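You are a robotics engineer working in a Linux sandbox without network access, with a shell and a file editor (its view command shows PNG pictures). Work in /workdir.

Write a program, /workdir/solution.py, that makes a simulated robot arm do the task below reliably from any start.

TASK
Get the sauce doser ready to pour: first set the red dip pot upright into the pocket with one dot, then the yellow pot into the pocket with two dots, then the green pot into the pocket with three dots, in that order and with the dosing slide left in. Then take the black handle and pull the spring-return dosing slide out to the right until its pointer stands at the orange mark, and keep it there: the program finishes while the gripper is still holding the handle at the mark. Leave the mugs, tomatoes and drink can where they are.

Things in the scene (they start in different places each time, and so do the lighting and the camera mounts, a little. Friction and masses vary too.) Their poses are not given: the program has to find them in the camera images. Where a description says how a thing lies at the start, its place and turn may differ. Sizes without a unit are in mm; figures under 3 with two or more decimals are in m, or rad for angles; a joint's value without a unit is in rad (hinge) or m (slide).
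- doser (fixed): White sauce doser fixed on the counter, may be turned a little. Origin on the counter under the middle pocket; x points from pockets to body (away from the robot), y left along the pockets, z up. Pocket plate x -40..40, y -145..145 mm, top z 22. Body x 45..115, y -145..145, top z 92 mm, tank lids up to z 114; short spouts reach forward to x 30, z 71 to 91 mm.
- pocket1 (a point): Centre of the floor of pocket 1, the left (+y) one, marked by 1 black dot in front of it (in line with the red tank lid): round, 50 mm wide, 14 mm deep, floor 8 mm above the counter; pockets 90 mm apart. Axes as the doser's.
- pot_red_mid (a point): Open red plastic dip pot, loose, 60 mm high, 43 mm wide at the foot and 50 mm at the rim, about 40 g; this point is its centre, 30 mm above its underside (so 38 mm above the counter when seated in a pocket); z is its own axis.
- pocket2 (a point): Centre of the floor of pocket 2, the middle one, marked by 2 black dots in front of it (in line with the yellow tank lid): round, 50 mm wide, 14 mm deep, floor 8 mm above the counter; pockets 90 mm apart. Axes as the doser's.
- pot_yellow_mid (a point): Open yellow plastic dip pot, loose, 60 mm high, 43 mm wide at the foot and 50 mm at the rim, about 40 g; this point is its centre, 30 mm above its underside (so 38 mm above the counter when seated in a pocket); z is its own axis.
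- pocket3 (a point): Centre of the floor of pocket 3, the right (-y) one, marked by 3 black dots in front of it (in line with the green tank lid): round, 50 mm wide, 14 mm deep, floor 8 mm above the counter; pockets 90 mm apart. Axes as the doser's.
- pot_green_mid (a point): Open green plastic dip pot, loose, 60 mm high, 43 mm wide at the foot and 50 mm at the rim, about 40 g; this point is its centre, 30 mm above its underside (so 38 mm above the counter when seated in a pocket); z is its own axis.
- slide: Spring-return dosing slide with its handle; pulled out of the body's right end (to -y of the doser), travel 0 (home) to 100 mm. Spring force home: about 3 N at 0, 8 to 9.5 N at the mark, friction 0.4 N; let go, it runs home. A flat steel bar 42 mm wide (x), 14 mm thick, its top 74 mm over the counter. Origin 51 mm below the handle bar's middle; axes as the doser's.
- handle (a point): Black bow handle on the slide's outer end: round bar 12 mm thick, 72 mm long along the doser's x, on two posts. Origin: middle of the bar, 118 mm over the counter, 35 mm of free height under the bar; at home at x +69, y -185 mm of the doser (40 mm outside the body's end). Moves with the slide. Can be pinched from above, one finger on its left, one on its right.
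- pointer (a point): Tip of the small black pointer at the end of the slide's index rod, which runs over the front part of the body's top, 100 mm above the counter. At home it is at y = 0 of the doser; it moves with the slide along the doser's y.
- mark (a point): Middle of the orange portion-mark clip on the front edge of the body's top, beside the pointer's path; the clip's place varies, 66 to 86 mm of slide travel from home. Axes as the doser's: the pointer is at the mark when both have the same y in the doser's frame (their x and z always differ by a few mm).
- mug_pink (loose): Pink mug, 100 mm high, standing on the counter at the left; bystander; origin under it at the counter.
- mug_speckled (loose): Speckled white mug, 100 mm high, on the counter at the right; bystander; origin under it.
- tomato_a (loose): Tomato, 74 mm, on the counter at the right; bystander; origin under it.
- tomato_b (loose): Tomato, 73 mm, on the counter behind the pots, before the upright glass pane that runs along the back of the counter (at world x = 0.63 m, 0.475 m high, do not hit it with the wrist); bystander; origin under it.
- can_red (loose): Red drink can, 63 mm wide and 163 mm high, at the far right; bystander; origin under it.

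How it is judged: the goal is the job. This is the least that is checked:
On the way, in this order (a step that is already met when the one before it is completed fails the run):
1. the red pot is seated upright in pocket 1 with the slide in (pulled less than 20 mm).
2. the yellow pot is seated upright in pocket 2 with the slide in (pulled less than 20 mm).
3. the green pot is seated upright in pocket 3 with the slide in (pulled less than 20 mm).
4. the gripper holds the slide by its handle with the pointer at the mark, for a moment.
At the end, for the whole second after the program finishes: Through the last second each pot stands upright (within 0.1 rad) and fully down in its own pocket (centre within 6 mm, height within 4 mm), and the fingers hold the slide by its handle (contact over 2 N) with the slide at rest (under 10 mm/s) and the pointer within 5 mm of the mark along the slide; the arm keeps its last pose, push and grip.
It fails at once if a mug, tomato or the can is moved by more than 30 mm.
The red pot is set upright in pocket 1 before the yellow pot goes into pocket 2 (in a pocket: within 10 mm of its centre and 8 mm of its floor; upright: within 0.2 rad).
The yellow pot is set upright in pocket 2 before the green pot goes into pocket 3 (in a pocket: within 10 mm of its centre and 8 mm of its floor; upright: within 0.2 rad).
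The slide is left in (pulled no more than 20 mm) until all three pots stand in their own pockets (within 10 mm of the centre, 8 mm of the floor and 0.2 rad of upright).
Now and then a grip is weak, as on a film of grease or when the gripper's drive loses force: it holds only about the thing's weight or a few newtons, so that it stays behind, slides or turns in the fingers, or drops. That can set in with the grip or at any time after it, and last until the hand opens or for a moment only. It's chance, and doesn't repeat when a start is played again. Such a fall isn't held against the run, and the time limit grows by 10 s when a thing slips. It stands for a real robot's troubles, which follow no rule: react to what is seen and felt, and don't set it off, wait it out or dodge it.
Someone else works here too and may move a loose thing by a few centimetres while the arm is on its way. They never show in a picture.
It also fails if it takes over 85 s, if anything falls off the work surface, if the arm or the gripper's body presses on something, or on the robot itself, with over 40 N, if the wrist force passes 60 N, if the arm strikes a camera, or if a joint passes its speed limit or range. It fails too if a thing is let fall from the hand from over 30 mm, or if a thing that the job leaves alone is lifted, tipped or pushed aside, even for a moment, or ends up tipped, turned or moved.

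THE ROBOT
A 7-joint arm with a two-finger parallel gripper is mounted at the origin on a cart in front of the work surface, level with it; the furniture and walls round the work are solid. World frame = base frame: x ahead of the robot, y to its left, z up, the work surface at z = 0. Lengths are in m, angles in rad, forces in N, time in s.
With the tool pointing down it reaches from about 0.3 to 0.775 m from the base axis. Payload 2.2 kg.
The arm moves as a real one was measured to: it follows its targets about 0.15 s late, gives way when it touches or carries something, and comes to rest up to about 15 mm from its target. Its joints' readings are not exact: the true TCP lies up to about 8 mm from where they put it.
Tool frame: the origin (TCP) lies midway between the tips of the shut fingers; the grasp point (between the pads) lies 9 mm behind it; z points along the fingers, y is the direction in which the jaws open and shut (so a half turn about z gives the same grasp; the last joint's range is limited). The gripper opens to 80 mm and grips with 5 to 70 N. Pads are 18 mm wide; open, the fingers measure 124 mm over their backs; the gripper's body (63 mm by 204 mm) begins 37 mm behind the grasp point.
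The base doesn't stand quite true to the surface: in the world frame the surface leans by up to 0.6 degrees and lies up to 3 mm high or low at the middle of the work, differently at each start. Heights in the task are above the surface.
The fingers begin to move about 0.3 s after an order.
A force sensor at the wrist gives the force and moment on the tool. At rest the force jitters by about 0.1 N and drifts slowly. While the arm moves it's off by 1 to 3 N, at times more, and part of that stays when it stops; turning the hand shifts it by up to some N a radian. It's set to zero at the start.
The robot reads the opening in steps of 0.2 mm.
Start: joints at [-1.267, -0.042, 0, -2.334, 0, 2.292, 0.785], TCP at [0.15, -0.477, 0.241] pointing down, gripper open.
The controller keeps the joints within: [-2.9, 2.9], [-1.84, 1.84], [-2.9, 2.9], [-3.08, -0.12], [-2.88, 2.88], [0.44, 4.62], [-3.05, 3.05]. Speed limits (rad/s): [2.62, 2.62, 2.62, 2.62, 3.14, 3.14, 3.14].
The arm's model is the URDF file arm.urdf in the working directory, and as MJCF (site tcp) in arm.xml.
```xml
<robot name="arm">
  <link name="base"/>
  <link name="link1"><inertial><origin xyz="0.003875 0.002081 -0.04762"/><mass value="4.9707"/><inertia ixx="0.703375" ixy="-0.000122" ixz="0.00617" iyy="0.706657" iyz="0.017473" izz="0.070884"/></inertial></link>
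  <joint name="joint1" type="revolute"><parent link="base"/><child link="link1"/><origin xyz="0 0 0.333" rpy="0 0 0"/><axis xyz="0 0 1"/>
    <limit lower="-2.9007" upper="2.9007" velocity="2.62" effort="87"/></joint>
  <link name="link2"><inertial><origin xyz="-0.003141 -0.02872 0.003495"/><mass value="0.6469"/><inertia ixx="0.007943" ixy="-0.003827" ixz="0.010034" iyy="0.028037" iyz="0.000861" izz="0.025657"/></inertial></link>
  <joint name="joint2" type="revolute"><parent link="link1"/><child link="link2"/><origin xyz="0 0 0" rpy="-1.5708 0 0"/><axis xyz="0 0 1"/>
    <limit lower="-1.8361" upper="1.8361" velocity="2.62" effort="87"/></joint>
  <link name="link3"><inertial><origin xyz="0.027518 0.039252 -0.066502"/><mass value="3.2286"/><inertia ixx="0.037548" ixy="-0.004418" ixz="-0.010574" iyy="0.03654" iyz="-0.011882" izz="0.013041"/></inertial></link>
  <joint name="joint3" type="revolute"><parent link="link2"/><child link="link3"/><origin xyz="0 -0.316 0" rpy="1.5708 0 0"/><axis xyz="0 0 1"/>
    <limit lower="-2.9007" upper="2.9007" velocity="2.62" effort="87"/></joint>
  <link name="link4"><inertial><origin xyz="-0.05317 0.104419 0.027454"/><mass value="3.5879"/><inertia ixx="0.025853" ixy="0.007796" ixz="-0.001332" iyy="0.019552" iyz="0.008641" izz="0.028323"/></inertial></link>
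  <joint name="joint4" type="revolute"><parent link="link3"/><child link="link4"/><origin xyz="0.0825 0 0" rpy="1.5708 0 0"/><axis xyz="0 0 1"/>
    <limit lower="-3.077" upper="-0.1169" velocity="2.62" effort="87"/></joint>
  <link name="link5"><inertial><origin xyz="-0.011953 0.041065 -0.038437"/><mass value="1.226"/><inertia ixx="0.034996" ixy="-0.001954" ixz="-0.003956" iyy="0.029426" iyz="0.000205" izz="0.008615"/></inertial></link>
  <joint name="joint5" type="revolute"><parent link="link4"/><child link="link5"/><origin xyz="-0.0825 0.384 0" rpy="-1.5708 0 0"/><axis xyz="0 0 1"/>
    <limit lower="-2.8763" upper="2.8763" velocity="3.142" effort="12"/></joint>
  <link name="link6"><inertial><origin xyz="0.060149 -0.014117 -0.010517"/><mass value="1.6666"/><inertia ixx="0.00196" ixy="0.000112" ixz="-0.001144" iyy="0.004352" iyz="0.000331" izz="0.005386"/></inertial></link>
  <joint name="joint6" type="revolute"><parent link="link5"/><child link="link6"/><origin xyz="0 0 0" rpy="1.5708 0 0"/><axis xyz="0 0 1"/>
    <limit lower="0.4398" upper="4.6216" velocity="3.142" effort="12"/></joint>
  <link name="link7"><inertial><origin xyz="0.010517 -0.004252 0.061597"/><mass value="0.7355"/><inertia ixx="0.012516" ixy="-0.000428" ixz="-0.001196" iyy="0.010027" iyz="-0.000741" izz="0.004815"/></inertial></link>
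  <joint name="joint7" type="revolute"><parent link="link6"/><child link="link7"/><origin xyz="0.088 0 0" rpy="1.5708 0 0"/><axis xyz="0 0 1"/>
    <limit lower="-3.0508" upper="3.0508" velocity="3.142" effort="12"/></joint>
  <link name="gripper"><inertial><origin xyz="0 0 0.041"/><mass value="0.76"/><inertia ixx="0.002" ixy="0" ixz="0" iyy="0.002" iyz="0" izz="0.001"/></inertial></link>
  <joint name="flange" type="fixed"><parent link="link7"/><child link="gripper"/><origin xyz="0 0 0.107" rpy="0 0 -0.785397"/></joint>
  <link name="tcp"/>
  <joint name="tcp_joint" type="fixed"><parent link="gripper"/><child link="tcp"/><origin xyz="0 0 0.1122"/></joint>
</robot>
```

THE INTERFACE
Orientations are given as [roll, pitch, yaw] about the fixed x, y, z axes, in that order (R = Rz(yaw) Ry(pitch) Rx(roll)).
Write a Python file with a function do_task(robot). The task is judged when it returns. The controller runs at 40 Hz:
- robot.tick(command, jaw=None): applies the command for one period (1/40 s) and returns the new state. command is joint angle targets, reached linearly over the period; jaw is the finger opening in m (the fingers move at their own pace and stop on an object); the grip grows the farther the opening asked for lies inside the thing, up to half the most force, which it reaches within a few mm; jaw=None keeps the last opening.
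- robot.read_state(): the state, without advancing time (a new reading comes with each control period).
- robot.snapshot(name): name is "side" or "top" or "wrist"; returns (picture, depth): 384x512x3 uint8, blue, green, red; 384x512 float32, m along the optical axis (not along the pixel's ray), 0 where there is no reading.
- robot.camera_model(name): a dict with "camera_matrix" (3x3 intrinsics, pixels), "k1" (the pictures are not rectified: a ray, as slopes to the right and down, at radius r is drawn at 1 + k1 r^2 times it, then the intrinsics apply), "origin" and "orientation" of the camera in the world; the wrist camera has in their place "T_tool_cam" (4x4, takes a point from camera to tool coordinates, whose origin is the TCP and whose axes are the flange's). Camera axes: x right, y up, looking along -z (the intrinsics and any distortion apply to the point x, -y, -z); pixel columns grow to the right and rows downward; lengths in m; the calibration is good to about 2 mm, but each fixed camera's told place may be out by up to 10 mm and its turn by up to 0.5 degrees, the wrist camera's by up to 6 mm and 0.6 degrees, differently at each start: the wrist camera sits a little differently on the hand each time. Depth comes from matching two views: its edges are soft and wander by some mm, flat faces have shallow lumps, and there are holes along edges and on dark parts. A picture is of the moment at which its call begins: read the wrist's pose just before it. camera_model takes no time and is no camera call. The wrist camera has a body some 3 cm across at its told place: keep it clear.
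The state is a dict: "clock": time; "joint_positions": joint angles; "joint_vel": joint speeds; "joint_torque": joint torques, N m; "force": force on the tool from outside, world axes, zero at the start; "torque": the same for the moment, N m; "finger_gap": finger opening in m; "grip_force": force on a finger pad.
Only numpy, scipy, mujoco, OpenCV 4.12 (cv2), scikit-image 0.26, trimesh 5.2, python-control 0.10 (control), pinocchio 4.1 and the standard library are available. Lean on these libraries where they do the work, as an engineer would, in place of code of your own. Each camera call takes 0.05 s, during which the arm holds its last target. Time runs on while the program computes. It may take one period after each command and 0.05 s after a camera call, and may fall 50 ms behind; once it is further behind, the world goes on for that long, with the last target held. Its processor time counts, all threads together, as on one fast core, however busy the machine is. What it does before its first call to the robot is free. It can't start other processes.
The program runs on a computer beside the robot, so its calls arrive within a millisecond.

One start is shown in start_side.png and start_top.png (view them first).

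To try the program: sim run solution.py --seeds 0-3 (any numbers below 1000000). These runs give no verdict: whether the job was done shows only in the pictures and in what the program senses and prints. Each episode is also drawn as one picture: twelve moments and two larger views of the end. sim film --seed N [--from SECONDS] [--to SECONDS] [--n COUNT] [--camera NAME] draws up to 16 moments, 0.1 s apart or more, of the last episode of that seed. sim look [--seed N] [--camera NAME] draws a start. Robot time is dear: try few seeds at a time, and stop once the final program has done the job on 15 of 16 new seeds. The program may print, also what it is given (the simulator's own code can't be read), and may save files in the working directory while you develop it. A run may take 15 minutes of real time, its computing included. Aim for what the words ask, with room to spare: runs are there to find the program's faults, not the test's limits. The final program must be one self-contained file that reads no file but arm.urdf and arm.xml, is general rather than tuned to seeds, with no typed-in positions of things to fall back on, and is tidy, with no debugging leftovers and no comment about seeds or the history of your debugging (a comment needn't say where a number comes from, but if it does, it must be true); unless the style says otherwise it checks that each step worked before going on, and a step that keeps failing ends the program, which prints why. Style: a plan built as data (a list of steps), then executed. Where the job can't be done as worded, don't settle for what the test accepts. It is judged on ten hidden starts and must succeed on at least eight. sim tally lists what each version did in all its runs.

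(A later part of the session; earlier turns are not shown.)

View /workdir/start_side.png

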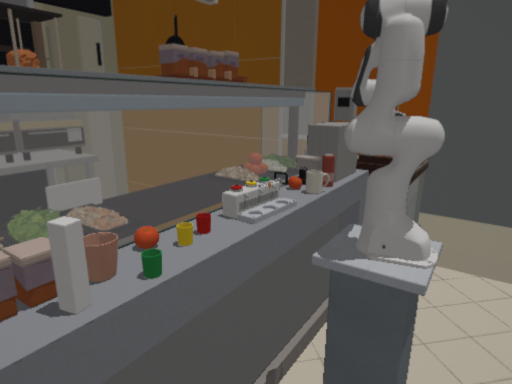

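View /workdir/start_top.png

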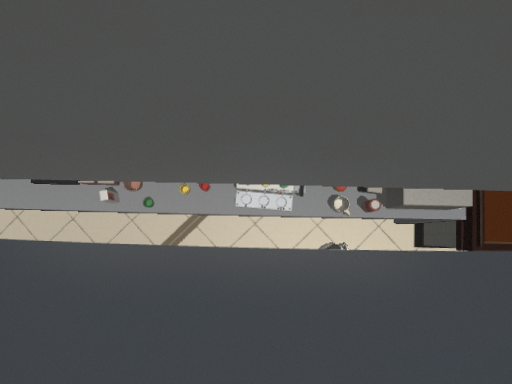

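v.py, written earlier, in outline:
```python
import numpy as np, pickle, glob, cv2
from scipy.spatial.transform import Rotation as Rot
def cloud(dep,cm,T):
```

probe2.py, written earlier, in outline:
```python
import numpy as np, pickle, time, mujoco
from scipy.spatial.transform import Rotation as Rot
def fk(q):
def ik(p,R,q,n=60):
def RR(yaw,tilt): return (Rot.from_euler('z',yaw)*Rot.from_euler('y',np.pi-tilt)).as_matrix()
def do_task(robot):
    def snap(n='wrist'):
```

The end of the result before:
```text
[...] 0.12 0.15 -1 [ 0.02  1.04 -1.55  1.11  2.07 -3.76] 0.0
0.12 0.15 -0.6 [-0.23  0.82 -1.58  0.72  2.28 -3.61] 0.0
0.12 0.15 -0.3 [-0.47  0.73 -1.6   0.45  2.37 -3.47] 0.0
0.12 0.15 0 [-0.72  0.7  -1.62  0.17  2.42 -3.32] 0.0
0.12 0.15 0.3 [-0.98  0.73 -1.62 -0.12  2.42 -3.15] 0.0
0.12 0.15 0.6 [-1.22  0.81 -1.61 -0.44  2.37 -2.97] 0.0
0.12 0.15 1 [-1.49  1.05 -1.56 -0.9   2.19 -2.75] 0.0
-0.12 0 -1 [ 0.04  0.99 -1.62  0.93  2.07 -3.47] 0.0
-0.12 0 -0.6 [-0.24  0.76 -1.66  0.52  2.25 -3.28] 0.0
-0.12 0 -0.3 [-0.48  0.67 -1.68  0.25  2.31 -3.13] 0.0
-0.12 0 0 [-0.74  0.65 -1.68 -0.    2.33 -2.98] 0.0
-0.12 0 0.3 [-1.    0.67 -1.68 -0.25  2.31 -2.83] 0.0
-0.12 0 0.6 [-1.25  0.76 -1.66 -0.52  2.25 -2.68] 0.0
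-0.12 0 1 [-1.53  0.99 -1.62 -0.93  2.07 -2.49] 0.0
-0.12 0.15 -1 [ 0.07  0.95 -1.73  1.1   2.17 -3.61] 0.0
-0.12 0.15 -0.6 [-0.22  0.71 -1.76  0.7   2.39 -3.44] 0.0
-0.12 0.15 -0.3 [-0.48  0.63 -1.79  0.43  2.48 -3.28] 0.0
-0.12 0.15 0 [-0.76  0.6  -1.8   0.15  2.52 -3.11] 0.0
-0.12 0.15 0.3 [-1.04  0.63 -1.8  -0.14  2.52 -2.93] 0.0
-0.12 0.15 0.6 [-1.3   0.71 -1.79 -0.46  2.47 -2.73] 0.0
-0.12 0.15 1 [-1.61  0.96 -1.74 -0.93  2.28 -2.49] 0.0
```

```bash
cd /workdir; sed -i 's/;k=0$/;k=1/' v7.py; python3 v7.py | head -29
```

```text
0 8 [ 450.3 -137.1   -3.9] [-0.86 -0.6   1.57] [451.  -66.1 174. ] 0.06
1 6 [ 451.4 -136.9   -3.5] [-0.48 -1.35  1.76] [451.  -35.2 174.2] 0.11
2 8 [ 450.3 -137.1   -3.9] [-0.82 -0.65  1.58] [447.9 -66.8 174.5] 0.07
3 8 [ 449.8 -137.3   -4.5] [-0.9  -0.85  1.55] [445.3 -96.6 176.7] 0.08
4 8 [ 450.4 -137.1   -3.9] [-0.8  -0.54  1.55] [450.3 -64.6 176. ] 0.06
5 5 [ 451.4 -136.9   -2.7] [-1.14 -1.36  1.55] [451.3 -33.4 174.1] 0.04
6 8 [ 450.3 -137.    -3.9] [-0.8  -0.63  1.58] [447.8 -66.  174.2] 0.11
7 7 [ 450.5 -137.7   -3.9] [-0.9  -0.61  1.5 ] [475.9 -65.9 175.7] 0.19
8 8 [ 450.5 -137.1   -4. ] [-0.67 -0.63  1.59] [451.4 -63.2 175.4] 0.18
9 9 [ 450.4 -136.5   -3.9] [-0.94 -0.77  1.53] [420.3 -63.5 176. ] 0.09
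10 9 [ 450.2 -136.9   -4.2] [-0.62 -0.08  1.64] [445.2 -66.2 176.2] 0.55
11 9 [ 450.5 -138.3   -3.6] [-0.99 -0.94  1.47] [453.5 -66.8 206.8] 0.23
12 8 [ 450.6 -137.    -3.8] [-0.95 -1.    1.56] [446.1 -66.3 174.8] 0.05
13 7 [ 450.5 -135.7   -4.2] [-0.7  -0.64  1.63] [445.6 -66.6 144.2] 0.08
14 8 [ 450.5 -136.9   -3.9] [-0.76 -0.57  1.55] [452.9 -67.1 176.2] 0.17
15 8 [ 450.5 -136.9   -4. ] [-0.76 -0.49  1.55] [452.9 -67.  176.1] 0.17
16 7 [ 450.5 -136.8   -3.9] [-0.71 -0.33  1.57] [453.3 -64.2 176.1] 0.1
17 7 [ 450.8 -136.9   -3.9] [-0.69 -0.93  1.61] [453.7 -64.2 175.6] 0.17
18 7 [ 450.5 -136.7   -3.8] [-0.75 -0.53  1.57] [448.3 -63.4 175.2] 0.05
19 8 [ 450.6 -136.8   -4. ] [-0.88 -0.9   1.59] [448.1 -66.3 175.4] 0.06
20 7 [ 450.5 -136.7   -3.8] [-0.76 -0.66  1.6 ] [448.5 -63.5 175.5] 0.05
21 8 [ 450.4 -136.7   -3.9] [-0.6  -0.17  1.61] [450.  -63.7 174.9] 0.13
22 8 [ 450.7 -136.9   -3.8] [-0.78 -0.91  1.6 ] [451.5 -63.9 176.1] 0.07
23 8 [ 450.5 -136.7   -4. ] [-0.59 -0.35  1.62] [451.5 -64.2 176.1] 0.43
24 8 [ 450.6 -136.8   -3.8] [-0.79 -0.71  1.55] [451.4 -64.6 176.1] 0.05
25 8 [ 450.4 -136.7   -3.8] [-0.71 -0.34  1.58] [452.7 -65.  176.6] 0.12
26 8 [ 450.5 -137.    -3.8] [-0.8  -0.74  1.56] [447.3 -63.9 174.2] 0.04
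27 8 [ 450.5 -137.    -3.9] [-0.81 -0.7   1.59] [447.2 -64.3 174.2] 0.09
28 8 [ 450.6 -137.    -3.9] [-0.89 -0.79  1.57] [447.2 -64.3 174.2] 0.03
```

```bash
cd /workdir; cat > v8.py <<'E'
from v import *
import probe2 as p2, mujoco
np.set_printoptions(suppress=True,linewidth=170)
for f in [glob.glob('data/h_*')[0],sorted(glob.glob('data/q_*'))[0]]:
  sh,log=pickle.load(open(f,'rb'))
  C=np.array([l[0] for l in log]);Qm=np.array([l[1]['joint_positions'] for l in log])
  last=np.zeros(7)
  for i in range(1,len(C)):
    d=C[i]-C[i-1];last=np.where(abs(d)>2e-4,np.sign(d),last)
    if (i==len(C)-1 or abs(C[i+1]-C[i]).max()>0) and abs(C[i]-C[i-10]).max()==0:
        print(i,((C[i]-Qm[i])*1e3).round(1),last.astype(int),log[i][1]['joint_torque'][[1,3]].round())
sh,log=pickle.load(open(glob.glob('data/h_*')[0],'rb'))
C=np.array([l[0] for l in log]);Qm=np.array([l[1]['joint_positions'] for l in log])
for i in range(130,165): print(i,((C[i]-C[130])*1e3).round(1),((Qm[i]-C[130])*1e3).round(1))
# colours
for f in sorted(glob.glob('data/q_*')):
    sh,_=pickle.load(open(f,'rb'));h=cv2.cvtColor(sh[4][1][0],cv2.COLOR_BGR2HSV);m=h[...,1]>110
    n,lab,st,ce=cv2.connectedComponentsWithStats(m.astype('u1'))
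    for j in range(1,n):
        if st[j,4]>600:
            x=h[lab==j].astype(int);x[:,0]=(x[:,0]+20)%180-20;print(ce[j].round(),st[j,4],np.percentile(x,[2,20,50,80,98],axis=0).T.tolist())
E
python3 v8.py
```

```text
131 [ 18.1 -26.9 -16.5 -24.8  17.7  31.5 -26.2] [ 1 -1  0 -1  1  1 -1] [-26.  18.]
161 [ 10.  -26.   -9.2 -24.1  -5.   31.2  19.4] [ 1 -1  0 -1 -1  1  1] [-26.  18.]
195 [  1.  -16.7   3.5 -12.6  17.7  25.3 -21.5] [-1  1  0  1  1 -1 -1] [-25.  19.]
225 [  1.3  -2.2   3.9   0.6  25.   17.8 -25.4] [-1  1  0  1  1 -1 -1] [-24.  20.]
259 [  1.3 -16.8  -1.9 -16.    3.5  23.7  16.7] [ 1 -1  0 -1 -1  1  1] [-25.  18.]
289 [  0.1 -26.   -2.6 -22.6 -19.1  27.3  28.5] [ 1 -1  0 -1 -1  1  1] [-26.  18.]
323 [  0.4 -16.7   2.9 -11.2   3.6  23.3 -14.4] [-1  1  0  1  1 -1 -1] [-26.  19.]
353 [ 3.1 -3.6  0.1  4.6 -1.   5.6 -1.3] [ 1  1  0  1 -1 -1  1] [-27.  20.]
387 [ -3.8 -21.   -0.1 -19.    3.5  22.7 -14.4] [-1 -1  0 -1  1  1 -1] [-25.  18.]
417 [ -3.3 -19.2   0.2 -19.5   8.3  30.9 -23.4] [-1 -1  0 -1  1  1 -1] [-22.  18.]
451 [ 4.4 -2.8  0.   1.8  3.5 15.9 -9. ] [ 1  1  0  1 -1 -1  1] [-24.  20.]
481 [  2.5 -16.3   0.2  -5.   -3.8 -17.5  -2.3] [-1 -1  0  1 -1 -1  1] [-23.  19.]
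515 [  4.4 -10.3   0.   -5.    3.6  21.8  -9. ] [ 1  1  0 -1  1  1 -1] [-25.  20.]
545 [  5.4 -11.2   0.2  -4.3  14.6  20.3 -18.6] [ 1  1  0 -1  1  1 -1] [-26.  18.]
579 [  3.  -17.4   0.   -5.3   3.5 -16.5  -9. ] [-1 -1  0  1 -1 -1  1] [-25.  18.]
598 [ -4.4 -17.4  -4.7  -5.2   3.5 -16.5  -9. ] [-1 -1  0  1 -1 -1  1] [-25.  18.]
623 [ -0.4 -17.4   3.5  -5.2   3.6 -16.5  -8.2] [-1 -1  0  1 -1 -1  1] [-24.  18.]
642 [  3.3 -17.4   4.4  -5.2   3.5 -16.5  -8.2] [ 1 -1  0  1 -1 -1  1] [-25.  18.]
667 [  0.3 -17.4  -3.7  -5.2   3.5 -16.5  -8.2] [ 1 -1  0  1 -1 -1  1] [-25.  18.]
686 [  0.3  -9.2  -3.7   7.8   3.6 -11.4  -8.2] [ 1 -1  0  1 -1 -1  1] [-26.  20.]
711 [  0.3 -21.   -3.7  -9.5   3.5 -11.4  -8.2] [ 1 -1  0  1 -1 -1  1] [-25.  18.]
730 [  0.3 -20.4  -3.7 -12.4   3.5 -11.4  -8.2] [ 1  1  0  1 -1 -1  1] [-23.  18.]
755 [  0.3  -8.1  -3.7   5.7   3.6 -10.2  -8.2] [ 1  1  0  1 -1 -1  1] [-24.  20.]
799 [  2.4  -8.1   0.6   5.2   3.5 -10.2  -7.8] [ 1  1 -1  1 -1 -1  1] [-24.  20.]
843 [ -2.5  -8.1  -0.7   5.2   3.5 -10.2  -7.8] [ 1  1  1  1 -1 -1  1] [-24.  20.]
862 [ -2.5  -8.1  -0.7  -4.7   3.5 -10.2  -7.8] [ 1  1  1 -1 -1 -1  1] [-24.  19.]
887 [ -2.5 -13.7  -0.7  -0.4   3.5  -8.5  -7.8] [ 1  1  1 -1 -1 -1  1] [-25.  19.]
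906 [ -2.5 -14.3  -0.7   3.9   3.6  -7.9  -7.8] [ 1  1  1  1 -1 -1  1] [-24.  19.]
931 [ -2.5 -14.3  -0.7  -4.1   3.6  -8.   -7.8] [ 1  1  1  1 -1 -1  1] [-24.  18.]
950 [ -2.2 -14.3   0.1  -4.1  16.4  -7.9  -7.8] [ 1  1  1  1 -1 -1  1] [-24.  18.]
975 [ -2.2 -14.3   0.1  -4.1 -13.3  -8.   -7.8] [ 1  1  1  1 -1 -1  1] [-24.  19.]
1019 [ -2.2 -14.3   0.1  -4.1  18.4  -8.   -7.8] [ 1  1  1  1  1 -1  1] [-24.  18.]
1038 [ -2.1 -14.3   0.2  -8.   18.1  17.4  -7.8] [ 1  1  1  1  1 -1  1] [-25.  20.]
1063 [ -2.  -14.3   0.2  -1.9  18.1 -19.7  -7.8] [ 1  1  1  1  1 -1  1] [-24.  18.]
1082 [ -2.  -14.3   0.2  -1.3  18.1 -16.7  -7.8] [1 1 1 1 1 1 1] [-24.  18.]
1107 [ -2.  -14.3   0.2  -8.   18.1  21.5  -7.8] [1 1 1 1 1 1 1] [-25.  20.]
1126 [ -1.4 -14.3   0.8  -8.   13.5  21.5  14. ] [ 1  1  1  1  1  1 -1] [-25.  20.]
1151 [ -1.4 -14.3   0.8  -8.   13.4  21.5 -25.3] [ 1  1  1  1  1  1 -1] [-25.  20.]
1170 [ -1.4 -14.3   0.8  -8.   13.4  21.5 -25.5] [1 1 1 1 1 1 1] [-25.  20.]
1195 [ -1.4 -14.3   0.8  -8.   12.9  21.5  15. ] [1 1 1 1 1 1 1] [-25.  20.]
133 [ 17.  -25.9 -15.6 -25.5  15.9  36.2 -23.8] [ 1 -1  0 -1  1  1 -1] [-22.  22.]
203 [ 14.8 -19.4 -11.5 -19.7 -21.2  34.6  27.4] [ 1 -1  1 -1 -1  1  1] [-16.  22.]
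273 [ 12.6  -9.3  -9.3   9.4 -21.2 -32.   24.9] [ 1  1  1  1 -1 -1  1] [-29.  24.]
343 [ -9.4 -18.2   6.3 -16.5 -12.9  24.9 -12.2] [-1  1  1 -1 -1  1 -1] [-32.  18.]
429 [-13.3 -23.5  15.3 -22.3  25.5  31.3 -29. ] [-1 -1  1 -1  1  1 -1] [-25.  18.]
499 [-13.   -1.5  12.9  14.1  25.8 -27.3 -29.7] [-1  1  1  1  1 -1 -1] [-27.  21.]
569 [-15.   -4.7  13.4  11.6   0.3 -29.1 -13.5] [-1  1  1  1 -1 -1 -1] [-38.  23.]
130 [0. 0. 0. 0. 0. 0. 0.] [-18.1  26.9  16.4  24.8 -17.7 -31.5  26.3]
131 [0. 0. 0. 0. 0. 0. 0.] [-18.1  26.9  16.5  24.8 -17.7 -31.5  26.2]
132 [ 0.1 -0.   0.  -0.  -0.1  0.   0.2] [-18.1  26.9  16.5  24.7 -17.6 -31.5  26.2]
133 [ 1.1 -0.1  0.  -0.2 -0.4  0.1  1.4] [-18.1  26.9  16.5  24.8 -17.7 -31.5  26.2]
134 [ 3.2 -0.5  0.  -0.6 -1.1  0.2  4.2] [-18.1  26.9  16.5  24.8 -17.6 -31.5  26.1]
135 [ 6.9 -1.   0.  -1.2 -2.3  0.4  8.9] [-18.1  26.9  16.4  24.7 -17.7 -31.5  26.1]
136 [11.9 -1.7  0.  -2.1 -4.1  0.7 15.5] [-18.1  26.9  16.5  24.7 -17.7 -31.5  26.2]
137 [18.3 -2.5  0.1 -3.2 -6.2  1.  23.7] [-17.9  26.9  16.4  24.7 -17.7 -31.5  26.1]
138 [25.5 -3.6  0.1 -4.4 -8.7  1.4 33.1] [-17.4  26.8  16.4  24.8 -17.7 -31.5  26.1]
139 [ 33.2  -4.6   0.1  -5.7 -11.3   1.8  43.1] [-16.3  26.9  16.4  24.7 -17.7 -31.5  26.1]
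140 [ 40.9  -5.7   0.2  -7.1 -13.9   2.3  53.2] [-14.5  26.8  16.4  24.5 -17.7 -31.5  26.1]
141 [ 48.1  -6.7   0.2  -8.3 -16.4   2.7  62.5] [-11.7  26.7  16.4  24.3 -17.6 -31.5  26.1]
142 [ 54.4  -7.6   0.2  -9.4 -18.6   3.   70.8] [ -7.9  26.5  16.5  23.9 -17.7 -31.5  26.1]
143 [ 59.5  -8.3   0.2 -10.3 -20.3   3.3  77.4] [ -2.8  26.2  16.4  23.3 -17.6 -31.3  26.4]
144 [ 63.1  -8.8   0.3 -10.9 -21.5   3.5  82.1] [  3.3  25.9  16.5  22.7 -17.6 -31.2  28.1]
145 [ 65.3  -9.1   0.3 -11.3 -22.3   3.6  84.9] [ 10.5  25.4  16.4  21.8 -17.6 -31.   31.6]
146 [ 66.2  -9.2   0.3 -11.5 -22.6   3.7  86.1] [ 18.1  24.8  16.4  20.9 -17.6 -30.7  36.5]
147 [ 66.4  -9.3   0.3 -11.5 -22.6   3.7  86.3] [ 26.   24.2  16.5  19.9 -17.6 -30.2  42.2]
148 [ 66.4  -9.3   0.3 -11.5 -22.6   3.7  86.3] [ 33.7  23.5  16.4  18.9 -17.6 -29.8  48.1]
149 [ 66.4  -9.3   0.3 -11.5 -22.6   3.7  86.3] [ 40.7  22.7  16.4  17.9 -17.7 -29.3  53.6]
150 [ 66.4  -9.3   0.3 -11.5 -22.6   3.7  86.3] [ 46.6  21.9  16.4  16.9 -17.7 -28.8  58.5]
151 [ 66.4  -9.3   0.3 -11.5 -22.6   3.7  86.3] [ 51.2  21.1  16.4  15.9 -17.7 -28.3  62.2]
152 [ 66.4  -9.3   0.3 -11.5 -22.6   3.7  86.3] [ 54.2  20.3  16.4  15.1 -17.7 -28.   64.8]
153 [ 66.4  -9.3   0.3 -11.5 -22.6   3.7  86.3] [ 55.9  19.6  16.4  14.4 -17.7 -27.8  66.3]
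154 [ 66.4  -9.3   0.3 -11.5 -22.6   3.7  86.3] [ 56.4  18.9  16.4  13.9 -17.7 -27.6  66.8]
155 [ 66.4  -9.3   0.3 -11.5 -22.6   3.7  86.3] [ 56.4  18.3  16.   13.4 -17.7 -27.6  66.8]
156 [ 66.4  -9.3   0.3 -11.5 -22.6   3.7  86.3] [ 56.4  17.8  15.1  13.1 -17.6 -27.5  66.9]
157 [ 66.4  -9.3   0.3 -11.5 -22.6   3.7  86.3] [ 56.4  17.4  13.8  12.8 -17.6 -27.5  66.9]
158 [ 66.4  -9.3   0.3 -11.5 -22.6   3.7  86.3] [ 56.4  17.1  12.5  12.7 -17.7 -27.5  66.8]
159 [ 66.4  -9.3   0.3 -11.5 -22.6   3.7  86.3] [ 56.4  16.9  11.3  12.6 -17.7 -27.5  66.8]
160 [ 66.4  -9.3   0.3 -11.5 -22.6   3.7  86.3] [ 56.4  16.8  10.3  12.6 -17.6 -27.5  66.9]
161 [ 66.4  -9.3   0.3 -11.5 -22.6   3.7  86.3] [ 56.4  16.7   9.5  12.6 -17.7 -27.5  66.9]
162 [ 66.2  -9.2   0.3 -11.5 -22.6   3.7  86.1] [ 56.4  16.8   8.8  12.6 -17.7 -27.5  66.8]
163 [ 65.3  -9.1   0.3 -11.3 -22.3   3.6  84.9] [ 56.4  16.7   8.8  12.6 -17.7 -27.5  66.8]
164 [ 63.1  -8.8   0.3 -10.9 -21.5   3.5  82.1] [ 56.4  16.8   8.8  12.6 -17.6 -27.5  66.8]
[401. 126.] 3071 [[23.0, 24.0, 24.0, 25.0, 28.0], [138.4, 170.0, 177.0, 183.0, 192.0], [90.0, 98.0, 115.0, 142.0, 243.5999999999999]]
[162. 161.] 2667 [[-1.0, 0.0, 1.0, 1.0, 3.0], [146.32, 186.0, 193.0, 200.0, 210.0], [93.0, 99.0, 122.0, 138.0, 213.0]]
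[ 96. 209.] 2613 [[66.0, 67.0, 68.0, 68.0, 70.0], [131.24, 144.0, 150.0, 156.0, 163.0], [75.0, 80.0, 97.0, 108.0, 166.0]]
[214. 225.] 2840 [[5.0, 6.0, 6.0, 6.0, 7.0], [136.78, 183.0, 186.0, 188.0, 192.0], [101.0, 152.0, 205.0, 226.0, 236.0]]
[ 33. 147.] 3383 [[-1.0, 0.0, 1.0, 2.0, 3.0], [169.0, 182.0, 189.0, 197.0, 209.0], [95.0, 99.0, 104.0, 115.0, 221.0]]
[383. 163.] 2677 [[22.0, 23.0, 23.0, 24.0, 26.0], [139.52, 172.0, 177.0, 181.0, 189.0], [110.0, 115.0, 122.0, 157.80000000000018, 240.0]]
[259. 183.] 2285 [[66.0, 67.0, 67.0, 68.0, 69.0], [133.0, 144.0, 150.0, 156.0, 162.0], [85.0, 89.0, 98.0, 175.0, 200.0]]
[196. 236.] 2790 [[5.0, 6.0, 6.0, 7.0, 7.0], [134.0, 181.0, 184.0, 187.0, 190.0], [106.0, 156.0, 203.0, 224.0, 233.0]]
```

```bash
cd /workdir; cat > probe4.py <<'E'
import numpy as np, mujoco, collections
from scipy.spatial.transform import Rotation as Rot
M=mujoco.MjModel.from_xml_path('arm.xml');D=mujoco.MjData(M)
def fk(q):
    D.qpos[:]=q;mujoco.mj_kinematics(M,D);T=np.eye(4);T[:3,:3]=D.site_xmat[0].reshape(3,3);T[:3,3]=D.site_xpos[0];return T
def RR(yaw,tilt): return (Rot.from_euler('z',yaw)*Rot.from_euler('y',np.pi-tilt)).as_matrix()
def ik(x,q,n=3):
    q=q.copy();J=np.zeros((7,7));R=RR(*x[3:])
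    for _ in range(n):
        T=fk(q);mujoco.mj_comPos(M,D);mujoco.mj_jacSite(M,D,J[:3],J[3:6],0);J[6,2]=1
        e=np.r_[x[:3]-T[:3,3],Rot.from_matrix(R@T[:3,:3].T).as_rotvec(),-q[2]]
        q+=np.linalg.solve(J,e)
    return q
def do_task(robot):
    s=robot.read_state();q=s['joint_positions'].copy();x=np.r_[fk(q)[:3,3],-4.408,0.]
    I=np.array([0,-.008,0,0,0,0,0.]);H=collections.deque([q]*7,7);G=[.8,1,.06]
    B=np.array([6,8,5,9,18,22,22])*1e-3;E0=np.array([3,3,3,3,6,6,6])*1e-3
    def go(x1,T,hold=28):
        nonlocal q,x,I,s
        N=int(T*40);o=[];dev=0
        X=[x]*7
        for i in range(N+hold):
            a=min(1,(i+1)/N);a=a**3*(10-15*a+6*a*a);X.append(x+(x1-x)*a);q=ik(X[-1],q);H.append(q);m=s['joint_positions']
            I=np.clip(I+G[2]*np.clip(H[0]-m,-.008,.008)*np.exp(-(abs(H[0]-q)/.02)**2),-.03,.03)
            s=robot.tick(q+I+G[0]*B*np.clip((q-m)/(E0*G[1]),-1,1))
            Tm=fk(s['joint_positions'])
            if i<N+6:
                u=(x1-x)[:3];u=u/np.linalg.norm(u);e=Tm[:3,3]-x1[:3];dev=max(dev,np.linalg.norm(e-u*(e@u)))
            if i>=N and (i-N)%5==2:o.append('%.1f'%(np.linalg.norm(Tm[:3,3]-x1[:3])*1e3))
        print(((x1-x)[:3]*1e3).round(),'dev %.1f'%(dev*1e3),o,((Tm[:3,3]-x1[:3])*1e3).round(1),round(Rot.from_matrix(Tm[:3,:3].T@RR(*x1[3:])).magnitude()*1e3))
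        x=x1
    go(np.array([.44,0,.27,0,.2]),2.4)
    for G in([.8,1,.06],[1.1,1.5,.04],[.7,.6,.12]):
        print(G)
        for d,T in(((0,.2,0),.9),((0,0,-.07),.6),((.003,-.003,0),.2),((0,0,-.03),.6),((-.003,-.197,.1),.9)):
            go(x+np.r_[d,0,0],T)
E
sim run probe4.py --seeds 3
```

```text
seed 3: ran (24.5 s)
  peaks (forces smoothed over 0.04 s; joint_speed as a share of its limit): {'wrist_N': 2.83, 'joint_speed': 0.65}
  printed:
    [290. 477.  31.] dev 10.9 ['4.9', '3.7', '2.8', '2.6', '2.5', '2.4'] [-0.6 -2.4  0. ] 6
    [0.8, 1, 0.06]
    [  0. 200.   0.] dev 6.5 ['4.1', '5.2', '5.5', '2.5', '2.5', '1.8'] [ 1.1  0.1 -1.4] 12
    [  0.   0. -70.] dev 7.6 ['6.1', '3.0', '5.4', '2.2', '1.3', '1.3'] [ 0.7  0.4 -1. ] 1
    [ 3. -3.  0.] dev 1.2 ['1.2', '1.6', '0.8', '2.0', '1.6', '1.5'] [-0.8  1.1  0.7] 5
    [  0.   0. -30.] dev 6.9 ['3.6', '2.7', '1.5', '2.4', '1.1', '1.3'] [1.2 0.1 0.5] 4
    [  -3. -197.  100.] dev 17.2 ['4.2', '3.2', '4.8', '2.8', '1.8', '1.3'] [-0.9 -0.8  0.3] 10
    [1.1, 1.5, 0.04]
    [  0. 200.   0.] dev 7.7 ['6.0', '5.9', '5.3', '3.5', '4.6', '2.5'] [ 2.1 -1.3  0.3] 3
    [  0.   0. -70.] dev 6.7 ['6.2', '6.1', '3.0', '3.9', '1.8', '2.3'] [ 1.4 -0.4  1.8] 4
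    [ 3. -3.  0.] dev 2.2 ['2.8', '2.2', '1.1', '0.9', '0.6', '0.4'] [ 0.1  0.2 -0.3] 4
    [  0.   0. -30.] dev 4.7 ['3.0', '2.0', '3.5', '2.0', '3.9', '3.3'] [-2.  -1.  -2.5] 5
    [  -3. -197.  100.] dev 16.7 ['6.0', '4.8', '5.0', '3.1', '3.6', '2.3'] [0.9 1.9 1. ] 7
    [0.7, 0.6, 0.12]
    [  0. 200.   0.] dev 7.6 ['9.2', '13.6', '10.3', '5.3', '1.8', '1.2'] [ 0.7 -1.   0. ] 9
    [  0.   0. -70.] dev 10.5 ['6.9', '1.5', '6.1', '5.6', '2.6', '0.6'] [ 0.2 -0.5 -0.1] 4
    [ 3. -3.  0.] dev 1.4 ['1.5', '2.0', '1.5', '0.9', '0.9', '1.1'] [-1.1  0.4 -0.1] 5
    [  0.   0. -30.] dev 3.9 ['4.1', '4.9', '2.4', '2.1', '1.7', '2.0'] [ 0.7 -0.9 -1.6] 5
    [  -3. -197.  100.] dev 14.0 ['4.8', '6.0', '6.8', '6.6', '6.0', '4.5'] [0.5 3.2 3.2] 9
seed 3 drawn, picture: /workdir/pics/film_8_3.png
1 run
```

```bash
cd /workdir; cat > id.py <<'E'
from v import *
import probe2 as p2, mujoco
from scipy.optimize import least_squares
np.set_printoptions(suppress=True,linewidth=170,precision=3)
M,D=p2.M,p2.D;L=[]
for f in [glob.glob('data/h_*')[0],sorted(glob.glob('data/q_*'))[0]]:
    _,log=pickle.load(open(f,'rb'))
    C=np.array([l[0] for l in log]);Q=np.array([l[1]['joint_positions'] for l in log]);V=np.array([l[1]['joint_vel'] for l in log]);Tq=np.array([l[1]['joint_torque'] for l in log])
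    J=np.zeros((len(C),6,7));G=np.zeros_like(C);A=np.gradient(V,.025,axis=0);ID=G.copy()
    for i in range(len(C)):
        D.qpos[:]=Q[i];D.qvel[:]=0;mujoco.mj_forward(M,D);G[i]=D.qfrc_bias;mujoco.mj_jac(M,D,J[i,:3],J[i,3:],D.body('gripper').xpos,D.body('gripper').id)
        D.qvel[:]=V[i];D.qacc[:]=A[i];mujoco.mj_inverse(M,D);ID[i]=D.qfrc_inverse
    L.append((C,Q,V,Tq,J,G,ID))
def res(p,show=False):
    o=[]
    for C,Q,V,Tq,J,G,ID in L:
        t=np.arange(len(C));Cd=np.stack([np.interp(t-p[18],t,C[:,j]) for j in range(7)],1);e=Cd-Q
        tau=p[:7]*e-p[7:14]*V+np.einsum('nij,ni->nj',J,np.repeat(p[14:16],3)*np.einsum('nij,nj->ni',J,e)-np.repeat(p[16:18],3)*np.einsum('nij,nj->ni',J,V))
        o.append(tau+G*(1+p[26])+p[19:26]-Tq)
    o=np.vstack(o)
    if show:print(o.std(0),np.vstack([l[3]-l[5] for l in L]).std(0))
    return o.ravel()
r=least_squares(res,np.r_[40,30,50,25,35,25,10,4,6,5,5,3,2,1,400,15,37,2,1.5,np.zeros(8)],x_scale='jac');p=r.x;print(p[:7],p[7:14],p[14:19],p[19:]);res(p,True)
V=np.vstack([l[2] for l in L]);F=np.vstack([l[3]-l[6] for l in L])
for j in range(7):
    print(j,[round(float(np.median(F[(V[:,j]>a)&(V[:,j]<b),j])),2) if ((V[:,j]>a)&(V[:,j]<b)).any() else None for a,b in((-3,-.3),(-.3,-.08),(-.08,-.02),(.02,.08),(.08,.3),(.3,3))])
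pickle.dump(L,open('data/L.pkl','wb'))
E
python3 id.py
```

```text
[35.335 37.175 53.174 11.784 37.351 34.291 -0.393] [ 4.22   7.288  4.61   3.808  3.635  2.599 -0.474] [773.281   2.678  39.117   0.626   2.943] [-0.066 -0.531 -0.085  0.303 -0.043  0.173 -0.171 -0.018]
[0.149 0.193 0.16  0.161 0.137 0.069 0.265] [1.171 1.137 1.101 1.01  0.539 0.736 0.318]
0 [-0.66, -0.85, -0.84, 0.76, 0.73, 0.45]
1 [None, -3.01, -3.05, -0.97, -1.0, -0.95]
2 [None, -0.81, -0.76, 0.63, 0.79, None]
3 [0.26, 0.03, 0.05, 1.75, 1.78, 1.9]
4 [None, -0.8, -0.8, 0.84, 0.82, 0.71]
5 [None, -0.44, -0.41, 1.39, 1.23, 1.33]
6 [-0.46, -0.5, -0.5, 0.5, 0.49, 0.52]
```

```bash
cd /workdir; cat > id2.py <<'E'
from v import *
from scipy.optimize import least_squares
from scipy.signal import lfilter
np.set_printoptions(suppress=True,linewidth=170,precision=3)
L=pickle.load(open('data/L.pkl','rb'))
def res(p,show=False):
    o=[]
    for C,Q,V,Tq,J,G,ID in L:
        J=J.copy();z=J[:,3:,6];J[:,:3]+=np.cross(J[:,3:].transpose(0,2,1),(z*p[28])[:,None]).transpose(0,2,1)
        a=p[27];Cf=lfilter([1-a],[1,-a],C-C[0],axis=0)+C[0]
        t=np.arange(len(C));Cd=np.stack([np.interp(t-p[18],t,Cf[:,j]) for j in range(7)],1);e=Cd-Q
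        tau=p[:7]*e-p[7:14]*V+np.einsum('nij,ni->nj',J,np.repeat(p[14:16],3)*np.einsum('nij,nj->ni',J,e)-np.repeat(p[16:18],3)*np.einsum('nij,nj->ni',J,V))
        o.append(tau+G*(1+p[26])+p[19:26]-Tq-J[:,2]*p[29])
    o=np.vstack(o)
    if show:print(o.std(0),np.median(abs(o),0))
    return o.ravel()
for d in(.5,1.5,2.5):
  r=least_squares(res,np.r_[40,30,50,25,35,25,10,4,6,5,5,3,2,1,750,15,37,2,d,np.zeros(8),.3,0,0],x_scale='jac',loss='soft_l1',f_scale=.05);p=r.x;print(p[:7],p[7:14],p[14:19],p[19:]);res(p,True)
E
python3 id2.py
```

```text
[38.957 35.12  50.992 18.985 35.948 29.846  2.458] [ 4.485  7.062  4.576  4.606  3.353  2.161 -0.086] [766.289   8.747  36.902   1.459   3.   ] [-0.09   0.006 -0.105 -0.196 -0.037  0.025 -0.162 -0.013 -0.009  0.009 -0.837]
[0.324 0.142 0.329 0.091 0.23  0.054 0.465] [0.058 0.084 0.063 0.052 0.04  0.022 0.106]
[38.957 35.12  50.992 18.985 35.948 29.846  2.458] [ 4.485  7.062  4.576  4.606  3.353  2.161 -0.086] [766.289   8.747  36.902   1.459   3.   ] [-0.09   0.006 -0.105 -0.196 -0.037  0.025 -0.162 -0.013 -0.009  0.009 -0.837]
[0.324 0.142 0.329 0.091 0.23  0.054 0.465] [0.058 0.084 0.063 0.052 0.04  0.022 0.106]
[38.957 35.12  50.992 18.985 35.948 29.846  2.458] [ 4.485  7.062  4.576  4.606  3.353  2.161 -0.086] [766.29    8.747  36.902   1.459   3.001] [-0.09   0.006 -0.105 -0.196 -0.037  0.025 -0.162 -0.013 -0.009  0.009 -0.837]
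[0.324 0.142 0.329 0.091 0.23  0.054 0.465] [0.058 0.084 0.063 0.052 0.04  0.022 0.106]
/workdir/id2.py:12: RuntimeWarning: overflow encountered in multiply
  tau=p[:7]*e-p[7:14]*V+np.einsum('nij,ni->nj',J,np.repeat(p[14:16],3)*np.einsum('nij,nj->ni',J,e)-np.repeat(p[16:18],3)*np.einsum('nij,nj->ni',J,V))
/workdir/id2.py:12: RuntimeWarning: invalid value encountered in add
  tau=p[:7]*e-p[7:14]*V+np.einsum('nij,ni->nj',J,np.repeat(p[14:16],3)*np.einsum('nij,nj->ni',J,e)-np.repeat(p[16:18],3)*np.einsum('nij,nj->ni',J,V))
scipy/optimize/_lsq/least_squares.py:235: RuntimeWarning: overflow encountered in square
  z = (f / f_scale) ** 2
```

```bash
cd /workdir; cat > sur.py <<'E'
import numpy as np, mujoco, pickle, collections
from scipy.optimize import least_squares
np.set_printoptions(suppress=True,linewidth=170,precision=3)
P0=np.r_[750,15,37,2,4.,.8,1,.75,.87,.8,.87,.5,0,0,0,1]
class Sur:
    def __init__(s,q,p=P0):
        s.p=p;s.M=M=mujoco.MjModel.from_xml_path('arm.xml');M.opt.timestep=.0025;M.dof_frictionloss[:]=p[5:12];M.dof_solimp[:,:2]=.99;M.dof_solref[:,0]=.005;M.opt.gravity[:]=0
        s.D=mujoco.MjData(M);s.D.qpos[:]=q;s.H=collections.deque([q.copy()]*5,5);s.t=0;s.J=np.zeros((6,7));mujoco.mj_forward(M,s.D)
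    def read_state(s): return dict(joint_positions=s.D.qpos.copy(),joint_vel=s.D.qvel.copy(),clock=s.t,force=np.zeros(3),finger_gap=.08,grip_force=0.)
    def tick(s,c,jaw=None):
        s.H.append(np.array(c));M,D,p,J=s.M,s.D,s.p,s.J;b=D.body('gripper')
        mujoco.mj_jac(M,D,J[:3],J[3:],b.xpos,b.id)
        K=np.diag([40,30,50,25,35,25,10.])+J.T@(np.repeat(p[:2],3)[:,None]*J);B=np.diag([4,6,5,5,3,2,1.])*p[15]+J.T@(np.repeat(p[2:4],3)[:,None]*J)
        g=-J[2]*p[4];g[[1,3,5]]+=p[12:15]
        for k in range(10):
            c=s.H[0]+(s.H[1]-s.H[0])*(k+1)/10;D.qfrc_applied[:]=K@(c-D.qpos)-B@D.qvel+g+D.qfrc_bias*0;mujoco.mj_step(M,D)
        s.t+=.025;return s.read_state()
if __name__=='__main__':
    L=pickle.load(open('data/L.pkl','rb'))
    def res(p):
        o=[]
        for C,Q,*_ in L:
            r=Sur(Q[0],p);o.append(np.array([r.tick(c)['joint_positions'] for c in C[:700]])-Q[:700])
        return np.vstack(o).ravel()*1e3
    print(res(P0).reshape(-1,7).std(0))
    sc=np.maximum(abs(P0),.5)
    r=least_squares(lambda z:res(P0+(z-1)*sc),np.ones(16),diff_step=.02,loss='soft_l1',f_scale=2,max_nfev=12);p=P0+(r.x-1)*sc;print(p,r.fun.reshape(-1,7).std(0),np.median(abs(r.fun.reshape(-1,7)),0));np.save('data/P.npy',p)
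E
time python3 sur.py
```

```text
[ 3.234  2.183  3.378  1.84   1.374  2.191 50.648]
[740.004  17.715  32.917   2.71    2.784   0.915   1.074   0.71    0.873   0.824   0.918   0.47    0.678   0.066  -0.183   1.103] [ 0.858  0.688  0.721  0.722  1.459  2.282 43.314] [0.711 0.242 0.497 0.251 0.164 0.597 1.376]

real	0m26.833s
user	0m29.445s
sys	0m0.056s
```

```bash
cd /workdir; cat > tune.py <<'E'
from sur import *
from probe4 import fk,ik,RR,Rot,M,D
from scipy.optimize import minimize
p=np.load('data/P.npy');FR=np.array([.85,1.05,.73,.87,.82,.9,.48])
L=pickle.load(open('data/L.pkl','rb'));C,Q=L[1][:2];r=Sur(Q[0],p);S=np.array([r.tick(c)['joint_positions'] for c in C[:140]]);print(np.c_[C[:140,6],Q[:140,6],S[:,6]][::10].T)
x=np.array([.44,0,.27,0,.2]);q=ik(x,np.array([0,0,0,-2.2,0,2.2,-2.3]),20);q0=q;moves=[]
for d,T in(((0,.3,0,0,0),1.0),((.05,0,-.12,-.6,0),.8),((0,0,-.06,0,0),.5),((.003,-.003,0,0,0),.25),((0,0,-.035,0,0),.6),((0,0,.1,0,0),.6),((-.05,-.45,0,.6,0),1.4),((0.006,0,-.06,0,0),.7),((-.0015,.001,0,0,0),.25),((0,0,-.025,0,0),.8)):
    N=int(T*40);R=[]
    for i in range(N+22):
        a=min(1,(i+1)/N);a=a**3*(10-15*a+6*a*a);q=ik(x+np.array(d)*a,q);R.append(q)
    R=np.array(R);V=np.gradient(R,.025,axis=0);A=np.gradient(V,.025,axis=0);Ks=[];F=[];Js=[]
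    for i in range(len(R)):
        fk(R[i]);mujoco.mj_comPos(M,D);mujoco.mj_crb(M,D);J=np.zeros((6,7));b=D.body('gripper');mujoco.mj_jac(M,D,J[:3],J[3:],b.xpos,b.id);ma=np.zeros(7);mujoco.mj_mulM(M,D,ma,A[i])
        Ks.append(np.linalg.inv(np.diag([40,30,50,25,35,25,10.])+J.T@(np.repeat([750,15],3)[:,None]*J)));F.append(ma+(np.diag([4,6,5,5,3,2,1.])+J.T@(np.repeat([37,2],3)[:,None]*J))@V[i])
        mujoco.mj_jacSite(M,D,J[:3],J[3:],0);Js.append(J.copy())
    moves.append((N,R,V,Ks,F,Js));x=x+d
def run(g,show=False,fs=1):
    pp=p.copy();pp[5:12]*=fs;r=Sur(q0,pp);I=np.zeros(7);I[[1,3]]=-1.5,1.2;H=collections.deque([q0]*4,4);HV=collections.deque([q0*0]*4,4);s=r.read_state();c=0
    for N,R,V,Ks,F,Js in moves:
        E=[]
        for i in range(len(R)):
            e=H[0]-s['joint_positions'];ev=HV[0]-s['joint_vel'];ee=e+g[4]*ev;K=np.linalg.inv(Ks[i])
            I+=g[3]*np.clip(K@e,-.5,.5)
            tau=F[i]+FR*np.clip(V[i]/g[0]+g[1]*np.clip(ee/g[2],-1,1),-g[6],g[6])+I
            E.append(Js[i]@e);s=r.tick(R[i]+Ks[i]@tau+g[5]*ee);H.append(R[i]);HV.append(V[i])
        E=np.array(E)*1e3;n=np.linalg.norm(E[:,:3],axis=1);c+=.3*np.mean(n[:N+4]**2)+np.mean(n[N+4:]**2)+.01*np.mean(E[N+4:,3:]**2)
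        if show:print('max %.1f'%n.max(),n[N+4::3].round(1),E[-1,3:].round())
    return c/len(moves)
g=np.array([.01,.6,.003,.03,.05,.1,1])
print(run(g,True))
r=minimize(lambda z:run(g*np.exp(z-1))+.5*run(g*np.exp(z-1),fs=.85),np.ones(7),method='Nelder-Mead',options=dict(maxfev=250,initial_simplex=np.vstack([np.ones(7),np.ones(7)+.6*np.eye(7)])));g=g*np.exp(r.x-1);print(g.tolist(),run(g,True))
E
time python3 tune.py
```

```text
[[ 0.785  0.748  0.566  0.192 -0.351 -0.996 -1.65  -2.22  -2.631 -2.851 -2.91  -2.91  -2.91  -2.91 ]
 [ 0.785  0.785  0.724  0.502  0.092 -0.414 -0.914 -1.413 -1.918 -2.434 -2.813 -2.879 -2.886 -2.887]
 [ 0.785  0.785  0.73   0.525  0.132 -0.419 -1.056 -1.691 -2.233 -2.615 -2.814 -2.874 -2.884 -2.885]]
max 1.9 [1. 1. 1. 1. 1. 1.] [ 3. -3.  1.]
max 1.0 [0.7 0.7 0.7 0.7 0.7 0.7] [ 0.  0. -0.]
max 0.7 [0.5 0.5 0.5 0.5 0.5 0.5] [-0. -0.  5.]
max 0.5 [0.4 0.4 0.4 0.4 0.4 0.4] [ 1.  0. -0.]
max 0.5 [0.2 0.2 0.2 0.2 0.2 0.2] [-1.  0.  1.]
max 2.5 [0.8 0.6 0.6 0.6 0.6 0.6] [ 2. -1. -1.]
max 5.4 [2.4 2.4 2.4 2.4 2.4 2.4] [ 1.  2. -4.]
max 2.4 [0.3 0.3 0.3 0.3 0.3 0.3] [ 0. -0. -2.]
max 0.7 [0.7 0.7 0.6 0.6 0.6 0.6] [ 0. -0.  0.]
max 1.9 [1.8 1.8 1.8 1.8 1.8 1.8] [-5. -1. 31.]
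1.9709489650551437
max 1.3 [0.4 0.4 0.4 0.4 0.4 0.4] [ 1. -1. -0.]
max 0.9 [0.4 0.3 0.3 0.3 0.3 0.3] [ 1. -1.  1.]
max 0.8 [0.4 0.3 0.3 0.3 0.3 0.3] [ 1. -0.  1.]
max 0.4 [0.3 0.4 0.2 0.2 0.2 0.2] [0. 0. 1.]
max 0.3 [0.2 0.1 0.1 0.1 0.1 0.1] [ 0. -0.  0.]
max 2.1 [0.4 0.2 0.1 0.2 0.2 0.2] [ 0.  0. -0.]
max 3.2 [1.  0.7 0.6 0.6 0.6 0.6] [ 1.  0. -2.]
max 0.8 [0.3 0.3 0.3 0.3 0.3 0.3] [-0.  0. -1.]
max 0.5 [0.4 0.3 0.2 0.2 0.1 0.1] [-0. -0. -1.]
max 1.9 [1.3 1.2 1.2 1.2 1.2 1.2] [-5. -1. 32.]
[0.004426467254484764, 3.73736843016948, 0.0014339861938534612, 0.032581094279208946, 0.057411150007241056, 1.0419666354322514, 0.9193156845841631] 0.8192957711453521
WARNING: Nan, Inf or huge value in QACC at DOF 0. The simulation is unstable. Time = 6.4275.


real	0m44.729s
user	0m45.178s
sys	0m0.075s
```

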